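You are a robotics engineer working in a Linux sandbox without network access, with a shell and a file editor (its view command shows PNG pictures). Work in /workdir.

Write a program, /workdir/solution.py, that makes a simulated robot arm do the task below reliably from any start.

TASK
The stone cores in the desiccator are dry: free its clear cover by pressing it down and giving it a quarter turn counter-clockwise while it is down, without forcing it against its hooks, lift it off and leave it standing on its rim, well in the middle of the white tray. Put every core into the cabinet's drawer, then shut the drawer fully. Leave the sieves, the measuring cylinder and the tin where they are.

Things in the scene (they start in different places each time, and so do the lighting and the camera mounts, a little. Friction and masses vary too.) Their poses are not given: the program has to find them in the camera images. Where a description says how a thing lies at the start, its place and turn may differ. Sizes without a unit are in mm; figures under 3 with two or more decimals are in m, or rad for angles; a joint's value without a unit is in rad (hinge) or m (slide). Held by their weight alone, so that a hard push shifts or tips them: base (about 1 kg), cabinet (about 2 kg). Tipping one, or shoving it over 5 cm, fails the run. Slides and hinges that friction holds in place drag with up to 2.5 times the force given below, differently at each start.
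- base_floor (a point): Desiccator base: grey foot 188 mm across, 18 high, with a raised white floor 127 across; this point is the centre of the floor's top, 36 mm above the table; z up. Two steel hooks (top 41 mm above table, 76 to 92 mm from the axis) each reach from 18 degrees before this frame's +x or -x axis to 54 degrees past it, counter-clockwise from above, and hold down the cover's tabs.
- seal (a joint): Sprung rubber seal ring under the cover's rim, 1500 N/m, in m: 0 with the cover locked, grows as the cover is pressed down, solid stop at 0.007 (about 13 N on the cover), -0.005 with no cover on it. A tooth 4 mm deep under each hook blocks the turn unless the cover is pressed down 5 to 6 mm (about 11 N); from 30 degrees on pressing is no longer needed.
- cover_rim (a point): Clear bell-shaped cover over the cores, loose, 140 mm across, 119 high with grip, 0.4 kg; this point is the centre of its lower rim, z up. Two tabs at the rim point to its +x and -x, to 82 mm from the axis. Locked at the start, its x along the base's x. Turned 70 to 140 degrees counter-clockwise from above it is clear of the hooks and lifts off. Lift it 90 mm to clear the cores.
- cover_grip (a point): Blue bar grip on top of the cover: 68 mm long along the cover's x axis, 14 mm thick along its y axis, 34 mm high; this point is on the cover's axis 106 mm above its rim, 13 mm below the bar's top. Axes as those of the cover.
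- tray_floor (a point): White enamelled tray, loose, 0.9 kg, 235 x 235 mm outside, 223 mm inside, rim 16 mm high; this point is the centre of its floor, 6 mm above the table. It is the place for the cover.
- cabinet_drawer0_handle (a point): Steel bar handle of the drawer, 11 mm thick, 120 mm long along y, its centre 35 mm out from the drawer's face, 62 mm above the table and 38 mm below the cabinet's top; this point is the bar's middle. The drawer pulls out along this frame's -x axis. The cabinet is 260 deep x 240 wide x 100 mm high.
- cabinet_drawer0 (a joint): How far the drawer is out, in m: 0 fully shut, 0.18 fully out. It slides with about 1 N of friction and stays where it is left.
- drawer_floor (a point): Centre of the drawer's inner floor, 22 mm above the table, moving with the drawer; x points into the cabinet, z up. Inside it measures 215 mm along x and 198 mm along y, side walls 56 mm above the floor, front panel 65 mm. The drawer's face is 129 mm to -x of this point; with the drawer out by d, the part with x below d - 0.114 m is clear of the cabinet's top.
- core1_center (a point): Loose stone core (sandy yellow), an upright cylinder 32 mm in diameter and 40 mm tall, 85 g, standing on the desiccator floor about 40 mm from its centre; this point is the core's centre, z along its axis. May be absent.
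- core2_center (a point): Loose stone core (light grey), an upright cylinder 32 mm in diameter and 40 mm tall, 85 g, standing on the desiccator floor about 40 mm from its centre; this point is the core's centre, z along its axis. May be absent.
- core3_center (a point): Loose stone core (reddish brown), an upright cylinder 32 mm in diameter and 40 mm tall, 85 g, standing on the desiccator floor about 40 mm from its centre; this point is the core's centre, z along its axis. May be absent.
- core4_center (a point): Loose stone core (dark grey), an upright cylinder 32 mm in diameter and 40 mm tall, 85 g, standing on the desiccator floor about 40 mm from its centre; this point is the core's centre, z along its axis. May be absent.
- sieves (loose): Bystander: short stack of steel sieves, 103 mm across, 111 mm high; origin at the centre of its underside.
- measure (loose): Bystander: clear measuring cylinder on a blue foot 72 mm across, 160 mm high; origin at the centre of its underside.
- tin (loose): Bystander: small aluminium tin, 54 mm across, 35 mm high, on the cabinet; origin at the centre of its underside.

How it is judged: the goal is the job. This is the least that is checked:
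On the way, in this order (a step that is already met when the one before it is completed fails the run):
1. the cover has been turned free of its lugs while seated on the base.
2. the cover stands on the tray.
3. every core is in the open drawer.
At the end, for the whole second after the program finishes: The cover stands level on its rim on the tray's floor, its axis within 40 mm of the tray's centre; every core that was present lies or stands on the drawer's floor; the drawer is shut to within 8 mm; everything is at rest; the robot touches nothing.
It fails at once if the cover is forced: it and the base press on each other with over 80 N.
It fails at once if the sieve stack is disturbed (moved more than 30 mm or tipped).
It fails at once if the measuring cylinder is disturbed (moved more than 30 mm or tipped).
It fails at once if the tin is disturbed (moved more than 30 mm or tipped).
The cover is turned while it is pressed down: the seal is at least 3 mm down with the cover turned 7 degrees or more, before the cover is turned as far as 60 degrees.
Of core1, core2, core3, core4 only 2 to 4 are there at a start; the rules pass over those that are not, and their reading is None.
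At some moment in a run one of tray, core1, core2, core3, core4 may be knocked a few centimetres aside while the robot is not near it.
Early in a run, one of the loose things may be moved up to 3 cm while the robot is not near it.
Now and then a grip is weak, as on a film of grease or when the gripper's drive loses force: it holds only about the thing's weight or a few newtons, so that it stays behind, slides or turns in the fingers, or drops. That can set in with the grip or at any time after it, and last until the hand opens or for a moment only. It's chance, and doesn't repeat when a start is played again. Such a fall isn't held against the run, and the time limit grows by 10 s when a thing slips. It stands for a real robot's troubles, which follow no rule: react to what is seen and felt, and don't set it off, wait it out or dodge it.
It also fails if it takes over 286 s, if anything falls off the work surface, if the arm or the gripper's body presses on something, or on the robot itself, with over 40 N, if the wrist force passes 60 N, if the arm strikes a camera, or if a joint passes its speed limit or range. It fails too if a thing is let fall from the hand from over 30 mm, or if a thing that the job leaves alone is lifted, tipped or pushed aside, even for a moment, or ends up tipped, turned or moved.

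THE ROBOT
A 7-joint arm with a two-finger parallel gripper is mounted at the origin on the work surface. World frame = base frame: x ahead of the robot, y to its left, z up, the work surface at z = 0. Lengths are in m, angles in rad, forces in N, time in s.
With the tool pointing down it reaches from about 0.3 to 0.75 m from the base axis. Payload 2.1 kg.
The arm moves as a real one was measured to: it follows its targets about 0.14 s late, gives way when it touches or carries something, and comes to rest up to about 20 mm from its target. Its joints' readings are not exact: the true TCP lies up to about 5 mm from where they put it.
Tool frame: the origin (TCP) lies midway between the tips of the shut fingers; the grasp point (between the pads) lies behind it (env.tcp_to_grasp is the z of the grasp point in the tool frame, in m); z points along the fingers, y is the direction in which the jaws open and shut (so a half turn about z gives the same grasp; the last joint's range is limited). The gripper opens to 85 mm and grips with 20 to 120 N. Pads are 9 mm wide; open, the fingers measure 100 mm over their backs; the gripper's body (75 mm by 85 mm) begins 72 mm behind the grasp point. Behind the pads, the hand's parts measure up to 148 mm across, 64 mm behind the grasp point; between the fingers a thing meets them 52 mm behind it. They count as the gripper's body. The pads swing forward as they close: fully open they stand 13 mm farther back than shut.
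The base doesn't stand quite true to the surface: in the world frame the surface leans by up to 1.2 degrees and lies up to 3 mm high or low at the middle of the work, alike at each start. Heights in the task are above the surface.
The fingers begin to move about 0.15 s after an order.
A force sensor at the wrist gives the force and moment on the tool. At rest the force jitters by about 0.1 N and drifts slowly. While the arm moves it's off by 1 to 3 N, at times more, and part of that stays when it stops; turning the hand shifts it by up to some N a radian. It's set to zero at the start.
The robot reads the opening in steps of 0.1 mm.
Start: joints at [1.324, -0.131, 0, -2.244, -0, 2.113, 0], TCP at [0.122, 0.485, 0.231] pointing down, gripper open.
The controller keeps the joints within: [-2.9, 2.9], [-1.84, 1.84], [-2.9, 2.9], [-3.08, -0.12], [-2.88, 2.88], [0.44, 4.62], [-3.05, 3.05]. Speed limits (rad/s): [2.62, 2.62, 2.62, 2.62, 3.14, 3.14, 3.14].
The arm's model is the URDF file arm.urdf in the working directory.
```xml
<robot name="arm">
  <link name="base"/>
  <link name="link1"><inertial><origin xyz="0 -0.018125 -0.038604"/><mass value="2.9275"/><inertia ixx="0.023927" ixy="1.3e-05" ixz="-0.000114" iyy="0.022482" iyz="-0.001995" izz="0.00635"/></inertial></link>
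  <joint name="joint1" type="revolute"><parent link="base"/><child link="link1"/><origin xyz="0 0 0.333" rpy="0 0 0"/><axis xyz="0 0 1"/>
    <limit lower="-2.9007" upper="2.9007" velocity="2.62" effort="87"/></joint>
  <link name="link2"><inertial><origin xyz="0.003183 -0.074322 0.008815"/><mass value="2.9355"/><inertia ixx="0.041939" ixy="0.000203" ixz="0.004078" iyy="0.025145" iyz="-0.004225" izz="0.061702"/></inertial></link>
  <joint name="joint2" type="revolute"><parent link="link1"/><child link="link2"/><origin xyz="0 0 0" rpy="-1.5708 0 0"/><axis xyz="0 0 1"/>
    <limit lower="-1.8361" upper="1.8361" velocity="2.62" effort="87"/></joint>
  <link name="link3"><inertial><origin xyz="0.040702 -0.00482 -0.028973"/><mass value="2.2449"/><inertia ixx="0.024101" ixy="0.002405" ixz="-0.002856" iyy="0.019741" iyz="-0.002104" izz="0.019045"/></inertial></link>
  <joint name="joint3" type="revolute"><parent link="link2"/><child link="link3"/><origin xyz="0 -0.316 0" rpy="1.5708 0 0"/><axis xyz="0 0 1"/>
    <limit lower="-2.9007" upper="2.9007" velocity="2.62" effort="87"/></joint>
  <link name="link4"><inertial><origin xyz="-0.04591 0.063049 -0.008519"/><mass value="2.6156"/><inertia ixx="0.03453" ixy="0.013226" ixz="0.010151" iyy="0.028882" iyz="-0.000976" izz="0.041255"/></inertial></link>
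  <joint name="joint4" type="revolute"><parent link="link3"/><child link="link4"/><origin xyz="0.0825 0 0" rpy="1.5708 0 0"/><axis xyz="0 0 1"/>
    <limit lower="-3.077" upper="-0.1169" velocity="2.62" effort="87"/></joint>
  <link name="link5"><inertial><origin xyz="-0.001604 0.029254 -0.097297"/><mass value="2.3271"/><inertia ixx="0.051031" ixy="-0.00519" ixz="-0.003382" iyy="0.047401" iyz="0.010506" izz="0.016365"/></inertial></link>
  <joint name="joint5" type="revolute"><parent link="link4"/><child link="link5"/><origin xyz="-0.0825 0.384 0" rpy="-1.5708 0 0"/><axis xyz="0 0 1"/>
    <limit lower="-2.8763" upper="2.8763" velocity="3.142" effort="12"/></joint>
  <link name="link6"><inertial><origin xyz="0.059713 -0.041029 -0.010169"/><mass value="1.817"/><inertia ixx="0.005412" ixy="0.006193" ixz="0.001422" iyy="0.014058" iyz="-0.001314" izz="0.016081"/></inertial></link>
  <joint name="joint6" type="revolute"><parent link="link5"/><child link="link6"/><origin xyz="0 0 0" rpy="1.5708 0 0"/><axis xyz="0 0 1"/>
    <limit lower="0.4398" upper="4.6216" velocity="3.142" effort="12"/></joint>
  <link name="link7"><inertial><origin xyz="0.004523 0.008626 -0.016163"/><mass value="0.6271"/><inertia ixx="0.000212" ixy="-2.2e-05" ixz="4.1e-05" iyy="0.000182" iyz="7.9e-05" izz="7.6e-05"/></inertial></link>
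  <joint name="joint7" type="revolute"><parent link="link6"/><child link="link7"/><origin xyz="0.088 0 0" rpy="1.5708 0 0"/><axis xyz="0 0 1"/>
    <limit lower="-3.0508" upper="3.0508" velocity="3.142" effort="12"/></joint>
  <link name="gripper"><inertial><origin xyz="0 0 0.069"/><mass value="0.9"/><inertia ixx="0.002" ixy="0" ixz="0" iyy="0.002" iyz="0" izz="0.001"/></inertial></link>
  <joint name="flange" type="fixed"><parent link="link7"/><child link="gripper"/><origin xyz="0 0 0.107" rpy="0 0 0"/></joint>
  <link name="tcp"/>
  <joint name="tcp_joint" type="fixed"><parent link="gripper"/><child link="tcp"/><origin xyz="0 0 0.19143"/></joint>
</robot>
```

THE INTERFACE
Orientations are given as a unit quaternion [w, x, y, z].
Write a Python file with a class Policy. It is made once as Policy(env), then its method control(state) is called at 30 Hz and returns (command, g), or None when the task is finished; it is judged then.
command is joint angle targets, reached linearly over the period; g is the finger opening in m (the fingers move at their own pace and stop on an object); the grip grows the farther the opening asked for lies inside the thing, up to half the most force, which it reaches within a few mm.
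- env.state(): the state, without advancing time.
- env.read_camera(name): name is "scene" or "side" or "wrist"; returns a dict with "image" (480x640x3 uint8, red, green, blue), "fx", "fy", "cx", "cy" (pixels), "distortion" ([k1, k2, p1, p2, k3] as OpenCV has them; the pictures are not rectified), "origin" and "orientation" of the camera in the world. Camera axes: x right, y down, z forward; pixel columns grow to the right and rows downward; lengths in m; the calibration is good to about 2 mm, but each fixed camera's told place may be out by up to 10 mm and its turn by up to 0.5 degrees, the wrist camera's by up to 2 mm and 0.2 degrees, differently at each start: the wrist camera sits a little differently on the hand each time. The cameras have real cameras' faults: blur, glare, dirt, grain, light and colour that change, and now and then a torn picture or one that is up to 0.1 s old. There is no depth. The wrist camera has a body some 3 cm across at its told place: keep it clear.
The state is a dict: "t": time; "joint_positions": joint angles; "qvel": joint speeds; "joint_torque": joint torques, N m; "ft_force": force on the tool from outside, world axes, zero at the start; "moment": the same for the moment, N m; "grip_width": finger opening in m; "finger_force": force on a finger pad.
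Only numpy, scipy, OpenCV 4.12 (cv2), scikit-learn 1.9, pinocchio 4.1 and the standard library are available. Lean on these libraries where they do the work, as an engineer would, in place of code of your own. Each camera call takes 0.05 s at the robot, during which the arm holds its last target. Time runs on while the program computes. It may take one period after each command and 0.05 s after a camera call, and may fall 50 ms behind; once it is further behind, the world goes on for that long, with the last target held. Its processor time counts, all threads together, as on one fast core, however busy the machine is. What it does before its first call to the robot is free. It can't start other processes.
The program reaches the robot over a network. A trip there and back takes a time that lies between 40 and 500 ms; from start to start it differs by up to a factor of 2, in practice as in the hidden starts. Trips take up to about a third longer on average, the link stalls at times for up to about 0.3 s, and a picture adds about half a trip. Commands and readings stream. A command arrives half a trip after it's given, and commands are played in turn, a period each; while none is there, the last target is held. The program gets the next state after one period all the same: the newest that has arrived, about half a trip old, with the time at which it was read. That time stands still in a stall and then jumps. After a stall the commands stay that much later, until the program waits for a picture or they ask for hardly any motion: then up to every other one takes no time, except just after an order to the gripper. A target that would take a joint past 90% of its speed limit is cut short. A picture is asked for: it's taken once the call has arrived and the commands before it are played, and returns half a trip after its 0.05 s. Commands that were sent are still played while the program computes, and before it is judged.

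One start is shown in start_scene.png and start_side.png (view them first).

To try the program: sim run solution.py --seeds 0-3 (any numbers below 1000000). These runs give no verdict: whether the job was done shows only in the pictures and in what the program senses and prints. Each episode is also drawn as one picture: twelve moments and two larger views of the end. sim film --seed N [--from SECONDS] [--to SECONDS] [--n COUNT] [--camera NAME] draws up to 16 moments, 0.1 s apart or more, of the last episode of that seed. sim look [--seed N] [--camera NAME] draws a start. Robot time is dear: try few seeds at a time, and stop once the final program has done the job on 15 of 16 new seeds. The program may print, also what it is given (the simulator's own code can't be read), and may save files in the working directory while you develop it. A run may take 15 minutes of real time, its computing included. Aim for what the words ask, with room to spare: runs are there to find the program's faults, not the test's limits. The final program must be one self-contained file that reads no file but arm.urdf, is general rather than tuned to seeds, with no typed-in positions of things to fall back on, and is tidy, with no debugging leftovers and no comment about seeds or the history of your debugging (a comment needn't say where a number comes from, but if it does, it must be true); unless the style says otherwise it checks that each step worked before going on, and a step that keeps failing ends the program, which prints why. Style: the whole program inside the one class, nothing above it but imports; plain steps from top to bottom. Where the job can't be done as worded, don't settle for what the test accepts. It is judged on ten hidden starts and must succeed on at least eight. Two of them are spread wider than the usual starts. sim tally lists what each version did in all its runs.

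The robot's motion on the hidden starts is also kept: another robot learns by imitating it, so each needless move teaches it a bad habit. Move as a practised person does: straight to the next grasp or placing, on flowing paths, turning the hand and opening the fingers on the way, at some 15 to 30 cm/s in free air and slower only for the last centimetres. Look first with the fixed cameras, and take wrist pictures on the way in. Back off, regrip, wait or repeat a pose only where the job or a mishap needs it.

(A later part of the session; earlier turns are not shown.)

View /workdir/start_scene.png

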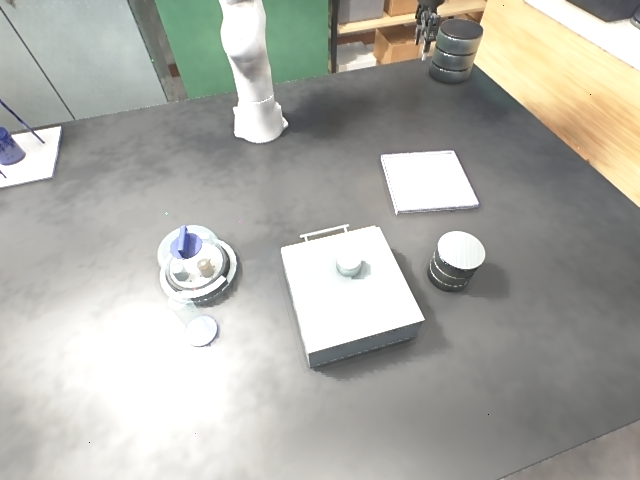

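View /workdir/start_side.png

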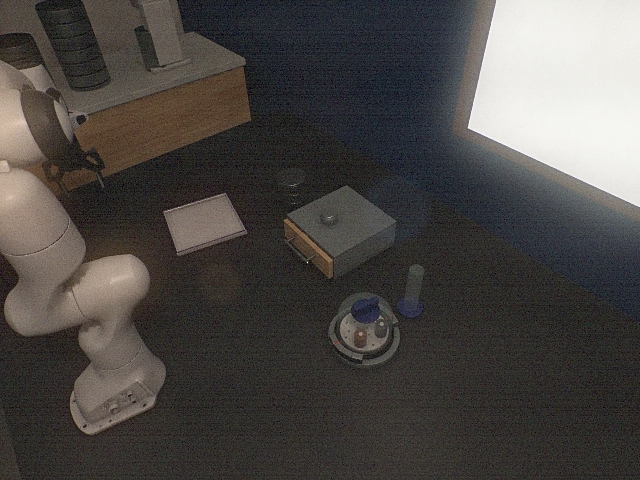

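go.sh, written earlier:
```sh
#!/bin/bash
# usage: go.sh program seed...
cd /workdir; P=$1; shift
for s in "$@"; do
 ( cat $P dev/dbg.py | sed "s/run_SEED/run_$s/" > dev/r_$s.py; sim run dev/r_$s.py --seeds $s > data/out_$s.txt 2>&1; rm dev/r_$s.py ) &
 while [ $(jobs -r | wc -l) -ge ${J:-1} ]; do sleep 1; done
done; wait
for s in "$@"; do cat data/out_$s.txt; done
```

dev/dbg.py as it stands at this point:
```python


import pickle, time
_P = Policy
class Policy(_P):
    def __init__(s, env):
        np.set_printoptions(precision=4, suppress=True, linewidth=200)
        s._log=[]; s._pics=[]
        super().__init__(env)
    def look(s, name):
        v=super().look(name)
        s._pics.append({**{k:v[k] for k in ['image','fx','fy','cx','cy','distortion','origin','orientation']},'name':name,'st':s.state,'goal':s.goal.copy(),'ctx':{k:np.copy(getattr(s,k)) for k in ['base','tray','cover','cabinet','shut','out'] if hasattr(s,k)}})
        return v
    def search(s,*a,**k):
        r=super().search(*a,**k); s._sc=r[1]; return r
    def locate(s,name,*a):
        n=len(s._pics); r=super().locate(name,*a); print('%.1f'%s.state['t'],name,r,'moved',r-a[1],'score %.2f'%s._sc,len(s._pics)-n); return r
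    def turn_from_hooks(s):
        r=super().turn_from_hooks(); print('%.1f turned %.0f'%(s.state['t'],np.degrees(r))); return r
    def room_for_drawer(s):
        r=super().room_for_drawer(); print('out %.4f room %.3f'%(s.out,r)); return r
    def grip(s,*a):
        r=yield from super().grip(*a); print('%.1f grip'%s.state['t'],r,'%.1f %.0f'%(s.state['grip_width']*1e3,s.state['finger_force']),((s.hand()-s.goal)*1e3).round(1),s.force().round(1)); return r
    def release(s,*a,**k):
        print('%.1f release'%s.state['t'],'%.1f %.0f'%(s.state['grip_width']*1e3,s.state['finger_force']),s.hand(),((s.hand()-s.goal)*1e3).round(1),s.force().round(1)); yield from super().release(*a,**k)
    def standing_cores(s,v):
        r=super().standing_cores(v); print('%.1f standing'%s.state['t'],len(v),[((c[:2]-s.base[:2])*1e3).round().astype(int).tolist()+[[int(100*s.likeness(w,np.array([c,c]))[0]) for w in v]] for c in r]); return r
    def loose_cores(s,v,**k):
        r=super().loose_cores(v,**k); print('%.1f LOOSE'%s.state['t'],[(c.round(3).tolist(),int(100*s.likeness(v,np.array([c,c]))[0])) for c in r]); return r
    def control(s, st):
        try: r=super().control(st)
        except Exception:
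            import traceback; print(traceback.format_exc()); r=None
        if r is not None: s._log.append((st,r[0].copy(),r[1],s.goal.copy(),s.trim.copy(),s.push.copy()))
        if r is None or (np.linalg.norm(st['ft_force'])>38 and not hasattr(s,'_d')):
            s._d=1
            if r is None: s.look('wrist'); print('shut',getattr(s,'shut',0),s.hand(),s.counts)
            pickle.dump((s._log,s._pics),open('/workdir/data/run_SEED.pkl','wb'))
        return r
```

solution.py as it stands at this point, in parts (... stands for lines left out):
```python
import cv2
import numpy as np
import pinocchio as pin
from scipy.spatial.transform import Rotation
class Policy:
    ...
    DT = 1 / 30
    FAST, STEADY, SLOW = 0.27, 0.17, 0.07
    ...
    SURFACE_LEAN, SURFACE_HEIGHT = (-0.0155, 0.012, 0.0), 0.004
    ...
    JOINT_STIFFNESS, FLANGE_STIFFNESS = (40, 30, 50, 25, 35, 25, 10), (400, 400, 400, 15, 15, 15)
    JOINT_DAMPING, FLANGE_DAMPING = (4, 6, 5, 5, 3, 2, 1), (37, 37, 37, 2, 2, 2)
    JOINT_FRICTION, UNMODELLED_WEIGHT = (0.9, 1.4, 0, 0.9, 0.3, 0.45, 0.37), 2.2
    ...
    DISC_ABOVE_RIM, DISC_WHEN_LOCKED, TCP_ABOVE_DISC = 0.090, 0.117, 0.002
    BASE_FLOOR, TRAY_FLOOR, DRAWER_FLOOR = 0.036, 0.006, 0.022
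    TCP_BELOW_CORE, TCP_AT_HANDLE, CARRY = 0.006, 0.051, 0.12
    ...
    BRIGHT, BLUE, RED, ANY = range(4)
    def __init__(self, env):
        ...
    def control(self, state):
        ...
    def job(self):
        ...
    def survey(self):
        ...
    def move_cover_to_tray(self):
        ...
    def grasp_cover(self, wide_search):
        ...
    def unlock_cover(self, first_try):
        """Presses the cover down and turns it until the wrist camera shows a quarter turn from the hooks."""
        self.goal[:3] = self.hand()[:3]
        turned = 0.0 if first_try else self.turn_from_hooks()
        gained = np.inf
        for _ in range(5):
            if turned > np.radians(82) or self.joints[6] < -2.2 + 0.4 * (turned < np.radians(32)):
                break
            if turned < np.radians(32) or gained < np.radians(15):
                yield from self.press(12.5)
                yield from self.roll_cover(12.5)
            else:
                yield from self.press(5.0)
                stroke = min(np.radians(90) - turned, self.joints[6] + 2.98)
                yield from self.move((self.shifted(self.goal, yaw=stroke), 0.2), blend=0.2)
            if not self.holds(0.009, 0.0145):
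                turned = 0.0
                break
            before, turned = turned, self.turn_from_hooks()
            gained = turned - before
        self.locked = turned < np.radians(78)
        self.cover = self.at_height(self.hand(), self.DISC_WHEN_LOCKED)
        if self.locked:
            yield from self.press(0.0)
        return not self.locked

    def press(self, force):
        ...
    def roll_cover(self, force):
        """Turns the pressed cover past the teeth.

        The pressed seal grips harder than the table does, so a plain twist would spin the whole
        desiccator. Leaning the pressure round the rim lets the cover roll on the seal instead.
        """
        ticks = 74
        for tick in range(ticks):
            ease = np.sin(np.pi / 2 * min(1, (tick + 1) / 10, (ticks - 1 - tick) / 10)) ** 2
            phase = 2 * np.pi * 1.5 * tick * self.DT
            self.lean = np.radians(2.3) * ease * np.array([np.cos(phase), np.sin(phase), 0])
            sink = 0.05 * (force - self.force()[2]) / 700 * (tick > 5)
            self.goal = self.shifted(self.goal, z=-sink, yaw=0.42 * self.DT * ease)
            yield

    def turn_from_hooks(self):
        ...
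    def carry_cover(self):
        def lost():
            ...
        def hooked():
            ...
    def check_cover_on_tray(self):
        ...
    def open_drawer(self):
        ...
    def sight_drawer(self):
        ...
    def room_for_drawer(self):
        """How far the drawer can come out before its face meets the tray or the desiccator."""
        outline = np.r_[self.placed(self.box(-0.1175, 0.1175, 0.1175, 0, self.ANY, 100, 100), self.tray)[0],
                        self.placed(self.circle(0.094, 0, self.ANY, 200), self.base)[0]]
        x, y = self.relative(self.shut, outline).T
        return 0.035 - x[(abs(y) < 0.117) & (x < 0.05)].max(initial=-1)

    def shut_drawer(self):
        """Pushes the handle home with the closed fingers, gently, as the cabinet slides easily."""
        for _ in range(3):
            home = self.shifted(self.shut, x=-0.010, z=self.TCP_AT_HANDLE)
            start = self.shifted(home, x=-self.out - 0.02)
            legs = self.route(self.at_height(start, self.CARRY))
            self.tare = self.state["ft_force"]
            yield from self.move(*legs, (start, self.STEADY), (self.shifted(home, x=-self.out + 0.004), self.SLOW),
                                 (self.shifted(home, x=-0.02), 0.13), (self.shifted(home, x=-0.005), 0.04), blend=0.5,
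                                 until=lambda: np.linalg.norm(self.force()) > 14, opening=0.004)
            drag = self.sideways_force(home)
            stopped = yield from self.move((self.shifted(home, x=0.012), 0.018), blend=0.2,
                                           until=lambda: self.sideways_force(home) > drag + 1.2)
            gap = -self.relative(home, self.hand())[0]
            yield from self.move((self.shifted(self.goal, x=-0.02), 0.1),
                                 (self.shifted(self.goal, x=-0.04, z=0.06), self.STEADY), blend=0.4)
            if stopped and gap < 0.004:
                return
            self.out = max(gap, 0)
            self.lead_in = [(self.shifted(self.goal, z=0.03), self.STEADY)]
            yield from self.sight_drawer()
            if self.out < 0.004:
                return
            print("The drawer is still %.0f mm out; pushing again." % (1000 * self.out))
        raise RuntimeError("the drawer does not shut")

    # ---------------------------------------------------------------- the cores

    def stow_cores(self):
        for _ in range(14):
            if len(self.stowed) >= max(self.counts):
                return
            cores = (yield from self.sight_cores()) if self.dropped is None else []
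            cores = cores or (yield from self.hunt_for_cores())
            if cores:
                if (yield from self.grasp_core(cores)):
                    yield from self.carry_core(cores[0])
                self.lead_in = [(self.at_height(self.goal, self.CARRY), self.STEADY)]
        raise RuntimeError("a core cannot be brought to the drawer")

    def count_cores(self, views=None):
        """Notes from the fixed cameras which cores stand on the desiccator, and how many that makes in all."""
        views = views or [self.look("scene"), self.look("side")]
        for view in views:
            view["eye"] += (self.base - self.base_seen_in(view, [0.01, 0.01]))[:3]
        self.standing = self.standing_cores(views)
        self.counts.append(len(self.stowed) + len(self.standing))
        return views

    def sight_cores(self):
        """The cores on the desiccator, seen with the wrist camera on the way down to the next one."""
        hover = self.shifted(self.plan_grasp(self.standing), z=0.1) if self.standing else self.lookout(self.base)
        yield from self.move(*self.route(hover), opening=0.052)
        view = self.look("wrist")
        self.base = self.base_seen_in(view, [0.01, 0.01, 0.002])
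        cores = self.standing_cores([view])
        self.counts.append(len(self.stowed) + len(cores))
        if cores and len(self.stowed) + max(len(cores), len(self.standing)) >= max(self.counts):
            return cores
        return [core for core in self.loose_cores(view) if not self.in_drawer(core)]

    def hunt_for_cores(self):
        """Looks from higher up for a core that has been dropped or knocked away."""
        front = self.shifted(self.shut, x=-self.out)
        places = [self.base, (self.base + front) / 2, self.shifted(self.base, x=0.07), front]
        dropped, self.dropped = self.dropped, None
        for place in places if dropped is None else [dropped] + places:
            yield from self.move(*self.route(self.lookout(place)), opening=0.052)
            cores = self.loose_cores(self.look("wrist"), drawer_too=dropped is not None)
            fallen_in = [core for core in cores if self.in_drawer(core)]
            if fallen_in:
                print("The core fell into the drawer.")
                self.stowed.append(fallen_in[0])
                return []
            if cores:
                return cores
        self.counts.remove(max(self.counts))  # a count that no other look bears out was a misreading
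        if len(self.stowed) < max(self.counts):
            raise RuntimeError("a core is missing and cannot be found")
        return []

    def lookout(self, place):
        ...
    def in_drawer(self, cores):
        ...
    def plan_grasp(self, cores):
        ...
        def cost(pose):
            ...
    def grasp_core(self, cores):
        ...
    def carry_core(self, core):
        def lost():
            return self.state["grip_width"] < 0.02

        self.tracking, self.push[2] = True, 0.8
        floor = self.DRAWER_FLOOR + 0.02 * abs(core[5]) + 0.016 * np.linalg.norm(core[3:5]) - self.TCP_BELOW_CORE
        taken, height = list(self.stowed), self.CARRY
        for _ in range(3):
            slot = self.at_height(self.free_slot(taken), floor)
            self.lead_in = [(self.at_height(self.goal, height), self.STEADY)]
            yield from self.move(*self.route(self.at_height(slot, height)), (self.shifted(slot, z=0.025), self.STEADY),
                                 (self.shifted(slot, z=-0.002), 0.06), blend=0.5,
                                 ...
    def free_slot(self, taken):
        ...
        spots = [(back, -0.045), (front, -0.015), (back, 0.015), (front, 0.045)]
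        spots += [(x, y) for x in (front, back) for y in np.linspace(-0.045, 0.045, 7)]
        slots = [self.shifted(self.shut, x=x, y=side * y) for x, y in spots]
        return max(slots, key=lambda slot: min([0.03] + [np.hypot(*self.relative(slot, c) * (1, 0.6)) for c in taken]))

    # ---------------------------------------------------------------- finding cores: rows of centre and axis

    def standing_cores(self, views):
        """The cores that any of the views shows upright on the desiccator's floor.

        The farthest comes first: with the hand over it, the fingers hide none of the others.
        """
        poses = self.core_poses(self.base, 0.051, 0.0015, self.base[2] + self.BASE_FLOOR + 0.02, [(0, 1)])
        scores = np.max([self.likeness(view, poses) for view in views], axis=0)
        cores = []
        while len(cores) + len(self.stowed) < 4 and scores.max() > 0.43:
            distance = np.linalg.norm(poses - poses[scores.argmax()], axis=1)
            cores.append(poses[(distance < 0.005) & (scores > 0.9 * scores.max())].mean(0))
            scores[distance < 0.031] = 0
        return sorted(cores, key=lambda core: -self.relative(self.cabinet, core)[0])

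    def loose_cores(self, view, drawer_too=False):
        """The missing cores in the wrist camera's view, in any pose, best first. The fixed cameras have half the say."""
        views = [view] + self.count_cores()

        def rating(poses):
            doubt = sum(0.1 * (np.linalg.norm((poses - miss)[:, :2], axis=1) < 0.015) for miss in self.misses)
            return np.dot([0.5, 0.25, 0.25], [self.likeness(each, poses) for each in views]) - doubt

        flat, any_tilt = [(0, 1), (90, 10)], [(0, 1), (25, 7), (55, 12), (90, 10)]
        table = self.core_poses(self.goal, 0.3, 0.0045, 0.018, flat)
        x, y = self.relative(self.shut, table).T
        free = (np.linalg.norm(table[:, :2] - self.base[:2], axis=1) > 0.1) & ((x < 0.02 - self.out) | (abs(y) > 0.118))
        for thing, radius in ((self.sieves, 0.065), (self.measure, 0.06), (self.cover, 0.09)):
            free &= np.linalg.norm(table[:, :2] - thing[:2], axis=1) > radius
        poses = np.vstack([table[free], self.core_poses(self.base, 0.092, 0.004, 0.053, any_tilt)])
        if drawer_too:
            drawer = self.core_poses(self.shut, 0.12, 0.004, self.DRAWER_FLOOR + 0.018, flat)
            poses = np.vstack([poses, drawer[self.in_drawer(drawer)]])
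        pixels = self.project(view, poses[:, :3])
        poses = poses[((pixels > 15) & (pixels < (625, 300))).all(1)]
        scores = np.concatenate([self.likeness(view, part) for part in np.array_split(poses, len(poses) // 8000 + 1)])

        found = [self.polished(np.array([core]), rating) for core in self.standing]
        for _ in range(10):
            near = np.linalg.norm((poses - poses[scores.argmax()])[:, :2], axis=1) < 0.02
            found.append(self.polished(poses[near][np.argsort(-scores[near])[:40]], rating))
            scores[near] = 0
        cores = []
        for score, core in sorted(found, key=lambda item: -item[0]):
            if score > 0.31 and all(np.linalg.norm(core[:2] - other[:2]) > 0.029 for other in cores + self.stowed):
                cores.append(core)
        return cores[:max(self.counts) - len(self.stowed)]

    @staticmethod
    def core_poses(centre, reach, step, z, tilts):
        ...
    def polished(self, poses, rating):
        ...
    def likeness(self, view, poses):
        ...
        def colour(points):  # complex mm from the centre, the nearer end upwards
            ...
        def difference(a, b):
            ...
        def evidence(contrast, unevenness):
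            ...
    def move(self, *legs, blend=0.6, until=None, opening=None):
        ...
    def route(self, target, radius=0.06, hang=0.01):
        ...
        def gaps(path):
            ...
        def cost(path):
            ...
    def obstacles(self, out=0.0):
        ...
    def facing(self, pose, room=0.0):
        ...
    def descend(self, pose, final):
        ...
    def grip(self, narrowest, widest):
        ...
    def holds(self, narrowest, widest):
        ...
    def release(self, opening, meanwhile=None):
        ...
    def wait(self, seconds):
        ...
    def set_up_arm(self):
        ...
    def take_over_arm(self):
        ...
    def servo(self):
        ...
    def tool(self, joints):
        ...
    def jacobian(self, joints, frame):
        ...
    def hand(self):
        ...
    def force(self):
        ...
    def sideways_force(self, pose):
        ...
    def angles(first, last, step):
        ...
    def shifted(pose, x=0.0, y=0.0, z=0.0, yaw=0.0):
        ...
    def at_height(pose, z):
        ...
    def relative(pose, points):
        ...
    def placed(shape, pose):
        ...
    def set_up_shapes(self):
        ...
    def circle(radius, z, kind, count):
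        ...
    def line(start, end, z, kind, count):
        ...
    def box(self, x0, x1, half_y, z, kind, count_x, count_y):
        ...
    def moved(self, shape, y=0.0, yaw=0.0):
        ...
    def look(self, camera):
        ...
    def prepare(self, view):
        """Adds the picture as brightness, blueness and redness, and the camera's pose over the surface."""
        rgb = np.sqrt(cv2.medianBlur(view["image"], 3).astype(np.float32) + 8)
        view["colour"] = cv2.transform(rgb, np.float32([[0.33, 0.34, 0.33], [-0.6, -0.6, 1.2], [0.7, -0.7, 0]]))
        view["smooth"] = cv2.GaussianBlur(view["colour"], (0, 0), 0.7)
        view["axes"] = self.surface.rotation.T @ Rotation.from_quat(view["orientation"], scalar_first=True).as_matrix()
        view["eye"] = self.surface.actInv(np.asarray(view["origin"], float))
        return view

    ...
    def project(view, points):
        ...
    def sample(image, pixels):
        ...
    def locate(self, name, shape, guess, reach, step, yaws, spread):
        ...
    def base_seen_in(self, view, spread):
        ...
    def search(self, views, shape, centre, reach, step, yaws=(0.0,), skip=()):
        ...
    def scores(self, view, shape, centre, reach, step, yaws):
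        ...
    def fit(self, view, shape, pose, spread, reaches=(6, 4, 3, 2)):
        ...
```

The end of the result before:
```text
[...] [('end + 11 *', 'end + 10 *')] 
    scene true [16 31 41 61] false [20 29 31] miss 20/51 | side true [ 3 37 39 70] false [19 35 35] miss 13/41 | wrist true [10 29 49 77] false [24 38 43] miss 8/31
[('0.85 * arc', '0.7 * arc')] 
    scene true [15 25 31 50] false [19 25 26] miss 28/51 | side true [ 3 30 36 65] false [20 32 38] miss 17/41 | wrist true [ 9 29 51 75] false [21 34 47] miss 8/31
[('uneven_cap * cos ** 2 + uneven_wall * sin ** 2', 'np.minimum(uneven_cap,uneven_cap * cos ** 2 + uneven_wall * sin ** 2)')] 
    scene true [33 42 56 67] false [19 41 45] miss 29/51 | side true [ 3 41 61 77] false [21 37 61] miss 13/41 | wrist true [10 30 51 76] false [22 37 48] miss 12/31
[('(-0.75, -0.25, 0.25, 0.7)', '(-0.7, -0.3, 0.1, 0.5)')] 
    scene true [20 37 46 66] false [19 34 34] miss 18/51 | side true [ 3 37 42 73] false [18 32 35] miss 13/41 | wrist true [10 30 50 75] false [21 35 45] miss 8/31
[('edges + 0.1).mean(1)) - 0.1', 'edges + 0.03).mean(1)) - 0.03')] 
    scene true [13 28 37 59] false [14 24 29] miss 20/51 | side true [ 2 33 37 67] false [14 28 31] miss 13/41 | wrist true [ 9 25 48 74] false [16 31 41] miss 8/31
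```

```bash
cd /workdir && python - <<'E'
s=open('dev/ch.py').read()
s=s[:s.index('ev([],True)')]+'''
B=[('view["smooth"], pixels','view["colour"], pixels')]
W='k * end - 0.85 * arc[:, ::2]) for k in (-0.75, -0.25, 0.25, 0.7)'
for sub in ([],[(W,'k * end - arc[:, 1:4]) for k in (-0.66, -0.22, 0.22, 0.66)')],[(W,'k * end - 0.8*arc[:, ::2].real-1j*arc[:, ::2].imag) for k in (-0.66, -0.22, 0.22, 0.6)')],
 [(W,'k * end - arc[:, 1:4]) for k in (-0.66, -0.22, 0.22, 0.66)'),('2.5 * unevenness','3.5 * unevenness')],
 [(W,'k * end - arc[:, 1:4]) for k in (-0.66, -0.22, 0.22, 0.66)'),('(0.2 + 2.5','(0.15 + 3')],
 [(W,'k * end - arc[:, 1:4]) for k in (-0.66, -0.22, 0.22, 0.66)'),('outward = 2.5','outward = 2.0')]):
    ev(B+sub)
ev(B+[(W,'k * end - arc[:, 1:4]) for k in (-0.66, -0.22, 0.22, 0.66)')],True)
'''
open('dev/ch2.py','w').write(s)
E
python dev/ch2.py | paste -sd'\n' | awk 'NR<=12{print;next}{printf "%s; ",$0}'
```

```text
[('view["smooth"], pixels', 'view["colour"], pixels')] 
    scene true [16 33 49 64] false [18 28 30] miss 14/51 | side true [ 3 39 46 77] false [18 32 34] miss 13/41 | wrist true [10 30 50 76] false [19 34 45] miss 8/31
[('view["smooth"], pixels', 'view["colour"], pixels'), ('k * end - 0.85 * arc[:, ::2]) for k in (-0.75, -0.25, 0.25, 0.7)', 'k * end - arc[:, 1:4]) for k in (-0.66, -0.22, 0.22, 0.66)')] 
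    scene true [17 34 52 67] false [19 31 35] miss 13/51 | side true [ 3 36 49 81] false [18 33 35] miss 13/41 | wrist true [11 29 50 77] false [21 34 47] miss 8/31
[('view["smooth"], pixels', 'view["colour"], pixels'), ('k * end - 0.85 * arc[:, ::2]) for k in (-0.75, -0.25, 0.25, 0.7)', 'k * end - 0.8*arc[:, ::2].real-1j*arc[:, ::2].imag) for k in (-0.66, -0.22, 0.22, 0.6)')] 
    scene true [20 39 53 69] false [19 30 33] miss 13/51 | side true [ 3 39 49 81] false [18 32 34] miss 13/41 | wrist true [11 30 50 76] false [21 35 46] miss 8/31
[('view["smooth"], pixels', 'view["colour"], pixels'), ('k * end - 0.85 * arc[:, ::2]) for k in (-0.75, -0.25, 0.25, 0.7)', 'k * end - arc[:, 1:4]) for k in (-0.66, -0.22, 0.22, 0.66)'), ('2.5 * unevenness', '3.5 * unevenness')] 
    scene true [14 28 49 57] false [18 27 31] miss 13/51 | side true [ 2 26 41 74] false [17 28 31] miss 13/41 | wrist true [ 7 25 42 71] false [20 32 44] miss 9/31
[('view["smooth"], pixels', 'view["colour"], pixels'), ('k * end - 0.85 * arc[:, ::2]) for k in (-0.75, -0.25, 0.25, 0.7)', 'k * end - arc[:, 1:4]) for k in (-0.66, -0.22, 0.22, 0.66)'), ('(0.2 + 2.5', '(0.15 + 3')] 
    scene true [16 31 52 63] false [19 29 34] miss 14/51 | side true [ 3 31 47 79] false [18 31 33] miss 13/41 | wrist true [ 8 31 49 75] false [21 35 47] miss 9/31
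[('view["smooth"], pixels', 'view["colour"], pixels'), ('k * end - 0.85 * arc[:, ::2]) for k in (-0.75, -0.25, 0.25, 0.7)', 'k * end - arc[:, 1:4]) for k in (-0.66, -0.22, 0.22, 0.66)'), ('outward = 2.5', 'outward = 2.0')] 
    scene true [14 30 50 62] false [17 26 32] miss 10/51 | side true [ 2 31 46 76] false [17 29 31] miss 9/41 | wrist true [ 9 24 45 74] false [20 31 39] miss 8/31
0 6 scene 0.34 [75, 48, 27, 34] 19; 0 7 side 0.28 [15, 3, 9, 6] 30; 0 9 scene 0.35 [54, 41, 17, 27] 22; 0 10 side 0.10 [3, 9, 5, 8] 8; 0 11 wrist 0.67 [65, 33, 33, 31] 25; 0 12 scene 0.35 [75, 50, 25, 31] 23; 0 13 side 0.38 [84, 37, 84, 36] 35; 0 14 scene 0.37 [43, 49, 36] 17; 0 15 side 0.43 [80, 85, 37] 25; 0 16 wrist 0.74 [46, 91, 23] 19; 0 17 scene 0.37 [37, 56] 17; 0 18 side 0.34 [83, 37] 16; 0 19 wrist 0.80 [61, 16] 17; 0 20 scene 0.51 [58] 18; 0 21 side 0.60 [76] 13; 0 22 wrist 0.81 [29] 14; 0 23 scene 0.48 [57] 15; 0 24 side 0.61 [74] 15; 0 25 scene 0.53 [] 14; 0 26 side 0.38 [] 16; 0 27 scene 0.49 [] 13; 0 28 side 0.55 [] 14; 10 7 scene 0.51 [63, 63, 76] 28; 10 8 side 0.12 [11, 8, 3] 9; 10 10 scene 0.51 [62, 60, 73] 28; 10 11 side 0.23 [3, 4, 13] 27; 10 12 wrist 0.76 [76, 11, 97] 15; 10 13 scene 0.59 [67, 74] 28; 10 14 side 0.49 [81, 84] 33; 10 15 wrist 0.84 [85, 97] 30; 10 16 scene 0.64 [75] 27; 10 17 side 0.55 [88] 33; 10 18 wrist 0.80 [98] 21; 10 19 scene 0.74 [] 14; 10 20 side 0.65 [] 15; 10 21 scene 0.74 [] 14; 10 22 side 0.65 [] 17; 14 7 scene 0.43 [85, 70, 77, 77] 34; 14 8 side 0.62 [89, 91, 87, 83] 32; 14 10 scene 0.46 [90, 68, 74, 72] 29; 14 11 side 0.62 [89, 92, 88, 85] 32; 14 12 wrist 0.61 [70, 81, 81, 54] 35; 14 13 scene 0.49 [77, 66, 75] 28; 14 14 side 0.67 [93, 86, 93] 31; 14 15 wrist 0.68 [74, 87, 75] 31; 14 16 scene 0.56 [71, 70] 19; 14 17 side 0.72 [88, 93] 21; 14 18 wrist 0.65 [77, 81] 21; 14 19 scene 0.63 [73] 19; 14 20 side 0.76 [94] 26; 14 21 wrist 0.66 [81] 27; 14 22 scene 0.69 [] 16; 14 23 side 0.79 [] 17; 14 24 scene 0.66 [] 18; 14 25 side 0.79 [] 18; 7 6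 scene 0.63 [83, 81, 86, 60] 35; 7 7 side 0.58 [45, 69, 69, 50] 33; 7 9 scene 0.63 [84, 79, 85, 59] 34; 7 10 side 0.59 [49, 68, 72, 49] 31; 7 11 wrist 0.74 [83, 84, 80, 89] 47; 7 22 scene 0.75 [63] 20; 7 23 side 0.72 [51] 17; 7 24 wrist 0.77 [88] 21; 7 25 scene 0.83 [] 19; 7 26 side 0.73 [] 12; 7 27 scene 0.83 [] 19; 7 28 side 0.72 [] 12; [('view["smooth"], pixels', 'view["colour"], pixels'), ('k * end - 0.85 * arc[:, ::2]) for k in (-0.75, -0.25, 0.25, 0.7)', 'k * end - arc[:, 1:4]) for k in (-0.66, -0.22, 0.22, 0.66)')] ;     scene true [17 34 52 67] false [19 31 35] miss 13/51 | side true [ 3 36 49 81] false [18 33 35] miss 13/41 | wrist true [11 29 50 77] false [21 34 47] miss 8/31;
```

```bash
cd /workdir && python - <<'E'
s=open('solution.py').read()
def rep(a,b):
    global s
    assert s.count(a)==1,(a,s.count(a)); s=s.replace(a,b)
rep('view["smooth"], pixels','view["colour"], pixels')
rep('''        view["smooth"] = cv2.GaussianBlur(view["colour"], (0, 0), 0.7)
''','')
rep('k * end - 0.85 * arc[:, ::2]) for k in (-0.75, -0.25, 0.25, 0.7)','k * end - (arc - 0.2 * arc.real)[:, ::2]) for k in (-0.66, -0.22, 0.22, 0.6)')
rep('outward = 2.5','outward = 2.3')
rep('def standing_cores(self, views):','def standing_cores(self, views, least):')
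rep('scores.max() > 0.43:','scores.max() > least:')
rep('''        self.standing = self.standing_cores(views)
        self.counts.append(len(self.stowed) + len(self.standing))
''','''        self.standing = self.standing_cores(views, 0.45)
        self.counts.append(len(self.stowed) + len(self.standing))
        self.standing = self.standing or self.standing_cores(views, 0.3)  # a faint one is worth a closer look
''')
rep('self.standing_cores([view])','self.standing_cores([view], 0.55)')
rep('''            if len(self.stowed) >= max(self.counts):
                return
            cores = (yield from self.sight_cores()) if self.dropped is None else []
            cores = cores or (yield from self.hunt_for_cores())
            if cores:
''','''            cores = []
            if self.dropped is None and (self.missing() or self.standing):
                cores = yield from self.sight_cores()
            if not cores and self.missing():
                cores = yield from self.hunt_for_cores()
            if not cores and not self.missing():
                return
            if cores:
''')
rep('''    def count_cores(self''','''    def missing(self):
        return max(max(self.counts) - len(self.stowed), 0)

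    def count_cores(self''')
rep('''        if cores and len(self.stowed) + max(len(cores), len(self.standing)) >= max(self.counts):
            return cores
        return [core for core in self.loose_cores(view) if not self.in_drawer(core)]
''','''        if cores and max(len(cores), len(self.standing)) >= self.missing():
            return cores
        return self.loose_cores(view)
''')
rep('''        if len(self.stowed) < max(self.counts):
            raise''','''        if self.missing():
            raise''')
rep("return cores[:max(self.counts) - len(self.stowed)]","return cores[:max(self.missing(), 1)]")
rep("(self.shifted(slot, z=-0.002), 0.06), blend=0.5,","(self.shifted(slot, z=-0.001), 0.055), blend=0.5,")
a=s.index("    def shut_drawer(self):"); b=s.index("    # ---------------------------------------------------------------- the cores")
s=s[:a]+'''    def shut_drawer(self):
        """Pushes the handle home with the closed fingers, gently, as the cabinet slides easily."""
        drags = [0.0]

        def gap():
            return -self.relative(home, self.hand())[0]

        def at_stop():
            if gap() > 0.006:
                drags.append(self.sideways_force(home))
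                return np.linalg.norm(self.force()) > 14
            return self.sideways_force(home) > np.median(drags[-8:]) + 1.3

        for _ in range(3):
            home = self.shifted(self.shut, x=-0.0115, z=self.TCP_AT_HANDLE)
            start = self.shifted(home, x=-self.out - 0.02)
            legs = self.route(self.at_height(start, self.CARRY)) + [(start, self.STEADY)]
            legs += [(self.shifted(home, x=-x), speed) for x, speed in
                     ((self.out - 0.004, self.SLOW), (0.022, 0.13), (0.009, 0.045), (-0.012, 0.018)) if x < self.out]
            self.tare = self.state["ft_force"]
            stopped = yield from self.move(*legs, blend=0.5, until=at_stop, opening=0.004)
            self.out = max(gap(), 0)
            away = [(self.shifted(self.goal, x=-0.02), 0.1), (self.shifted(self.goal, x=-0.04, z=0.06), self.STEADY)]
            if stopped and self.out < 0.004:
                yield from self.move(*away, blend=0.4)
                return
            self.lead_in = away
            yield from self.sight_drawer()
            if self.out < 0.004:
                return
            print("The drawer is still %.0f mm out; pushing again." % (1000 * self.out))
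        raise RuntimeError("the drawer does not shut")

'''+s[b:]
rep("ticks = 74","ticks = 80")
rep("turned > np.radians(82)","turned > np.radians(81)")
open('solution.py','w').write(s)
d=open('dev/dbg.py').read()
d=d.replace("def standing_cores(s,v):\n        r=super().standing_cores(v);","def standing_cores(s,v,l):\n        r=super().standing_cores(v,l)\n        if r or l>.4: ")
d=d.replace("len(v),[((c","l,[((c")
open('dev/dbg.py','w').write(d)
E
cat > dev/drop.py <<'E'

_Q=Policy
class Policy(_Q):
    # forced mishaps: let go of the cover or of cores somewhere along the way
    def fumble(self,g,when):
        k=None
        while True:
            try: next(g)
            except StopIteration as e: return e.value
            if k is None and when(): k=0;self.opening=self.state['grip_width']+.012;print('FORCED DROP',self.hand())
            elif k is not None:
                k+=1
                if k==9 and self.opening>0.01: self.opening=0
            yield
    def rng(self):
        if not hasattr(self,'_r'): self._r=np.random.default_rng(int(abs(self.base[0])*1e6));self._n=0;self._c=0
        return self._r
    def carry_core(self,core):
        r=self.rng().uniform(.01,.3);self._n+=1
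        return (yield from self.fumble(super().carry_core(core),lambda: CORE and self._n in(1,3) and np.linalg.norm(self.goal[:2]-core[:2])>r))
    def carry_cover(self):
        r=self.rng().uniform(*COVER) if COVER else 9;self._c+=1
        return (yield from self.fumble(super().carry_cover(),lambda: self._c==1 and np.linalg.norm(self.goal[:3]-self.cover[:3])>r))
E
(cat solution.py; echo "CORE=1;COVER=None"; cat dev/drop.py) > dev/t.py; J=4 dev/go.sh dev/t.py 30 31 32 33 | grep -v -E "peaks|printed|1 run|standing"; sim tally | tail -5
```

```text
seed 30: ran (10.23 s, 0.27 s of it while the program computed)
    2.8 cover [0.4871 0.2826 0.1156 0.123 ] moved [-0.0129  0.0006 -0.0014  0.0357] score 0.62 1
    4.3 grip True 11.7 62 [ 1.   0.3 -0.3 -3.6] [-1.3  0.2  3.3]
    7.5 turned 41
    8.8 turned 91
    Traceback (most recent call last):
      File "/workdir/dev/r_30.py", line 990, in control
        try: r=super().control(st)
               ~~~~~~~~~~~~~~~^^^^
      File "/workdir/dev/r_30.py", line 44, in control
        next(self.steps)
        ~~~~^^^^^^^^^^^^
      File "/workdir/dev/r_30.py", line 57, in job
        yield from self.move_cover_to_tray()
      File "/workdir/dev/r_30.py", line 96, in move_cover_to_tray
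        elif (yield from self.carry_cover()):
              ^^^^^^^^^^^^^^^^^^^^^^^^^^^^^
      File "/workdir/dev/r_30.py", line 957, in carry_cover
        r=self.rng().uniform(*COVER) if COVER else 9;self._c+=1
                                                     ^^^^^^^
    AttributeError: 'Policy' object has no attribute '_c'. Did you mean: '_sc'?
    
    shut 0 [0.4907 0.2802 0.116  1.9592] [2, 2, 1]
seed 30 drawn, picture: /workdir/pics/film_92_30.png
seed 31: ran (12.49 s, 0.17 s of it while the program computed)
    4.8 cover [ 0.5145 -0.3911  0.1164 -0.03  ] moved [ 0.0025  0.0109 -0.0006 -0.03  ] score 0.60 1
    6.3 grip True 11.5 61 [ 0.3 -1.8  0.2 -3.8] [-0.2  0.4  2.6]
    9.7 turned 41
    11.0 turned 89
    Traceback (most recent call last):
      File "/workdir/dev/r_31.py", line 990, in control
        try: r=super().control(st)
               ~~~~~~~~~~~~~~~^^^^
      File "/workdir/dev/r_31.py", line 44, in control
        next(self.steps)
        ~~~~^^^^^^^^^^^^
      File "/workdir/dev/r_31.py", line 57, in job
        yield from self.move_cover_to_tray()
      File "/workdir/dev/r_31.py", line 96, in move_cover_to_tray
        elif (yield from self.carry_cover()):
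              ^^^^^^^^^^^^^^^^^^^^^^^^^^^^^
      File "/workdir/dev/r_31.py", line 957, in carry_cover
        r=self.rng().uniform(*COVER) if COVER else 9;self._c+=1
                                                     ^^^^^^^
    AttributeError: 'Policy' object has no attribute '_c'. Did you mean: '_sc'?
    
    shut 0 [ 0.5155 -0.3973  0.1174  1.8086] [2, 2, 2]
seed 31 drawn, picture: /workdir/pics/film_89_31.png
seed 32: ran (11.57 s, 0.17 s of it while the program computed)
    4.2 cover [ 0.4335 -0.2455  0.1166 -0.2109] moved [-0.0005  0.0005 -0.0004  0.0509] score 0.62 1
    5.7 grip True 11.7 61 [ 1.4  0.  -1.   0.1] [-1.3  0.6  3.9]
    8.9 turned 49
    10.1 turned 91
    Traceback (most recent call last):
      File "/workdir/dev/r_32.py", line 990, in control
        try: r=super().control(st)
               ~~~~~~~~~~~~~~~^^^^
      File "/workdir/dev/r_32.py", line 44, in control
        next(self.steps)
        ~~~~^^^^^^^^^^^^
      File "/workdir/dev/r_32.py", line 57, in job
        yield from self.move_cover_to_tray()
      File "/workdir/dev/r_32.py", line 96, in move_cover_to_tray
        elif (yield from self.carry_cover()):
              ^^^^^^^^^^^^^^^^^^^^^^^^^^^^^
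      File "/workdir/dev/r_32.py", line 957, in carry_cover
        r=self.rng().uniform(*COVER) if COVER else 9;self._c+=1
                                                     ^^^^^^^
    AttributeError: 'Policy' object has no attribute '_c'. Did you mean: '_sc'?
    
    shut 0 [ 0.4354 -0.2442  0.1168  1.495 ] [2, 2, 2]
seed 32 drawn, picture: /workdir/pics/film_91_32.png
seed 33: ran (12.32 s, 0.24 s of it while the program computed)
    4.7 cover [ 0.5365 -0.3796  0.1153 -0.2826] moved [ 0.0005  0.0044 -0.0017 -0.0208] score 0.66 1
    6.3 grip True 11.5 61 [ 0.9 -0.6 -0.1 -1.8] [-0.3  2.   3.1]
    9.6 turned 38
    10.9 turned 86
    Traceback (most recent call last):
      File "/workdir/dev/r_33.py", line 990, in control
        try: r=super().control(st)
               ~~~~~~~~~~~~~~~^^^^
      File "/workdir/dev/r_33.py", line 44, in control
        next(self.steps)
        ~~~~^^^^^^^^^^^^
      File "/workdir/dev/r_33.py", line 57, in job
        yield from self.move_cover_to_tray()
      File "/workdir/dev/r_33.py", line 96, in move_cover_to_tray
        elif (yield from self.carry_cover()):
              ^^^^^^^^^^^^^^^^^^^^^^^^^^^^^
      File "/workdir/dev/r_33.py", line 957, in carry_cover
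        r=self.rng().uniform(*COVER) if COVER else 9;self._c+=1
                                                     ^^^^^^^
    AttributeError: 'Policy' object has no attribute '_c'. Did you mean: '_sc'?
    
    shut 0 [ 0.5376 -0.3836  0.1163  1.6115] [2, 2, 2]
seed 33 drawn, picture: /workdir/pics/film_90_33.png
version 65, dev/r_30.py: 1 runs, on seeds 30; peak wrist force 18 N, highest fall 0 mm, largest shift of a thing to be left alone 0 mm
version 66, dev/r_33.py: 1 runs, on seeds 33; peak wrist force 20 N, highest fall 0 mm, largest shift of a thing to be left alone 0 mm
version 67, dev/r_32.py: 1 runs, on seeds 32; peak wrist force 14 N, highest fall 0 mm, largest shift of a thing to be left alone 0 mm
version 68, dev/r_31.py: 1 runs, on seeds 31; peak wrist force 20 N, highest fall 0 mm, largest shift of a thing to be left alone 0 mm
The program as it stands hasn't run.
```

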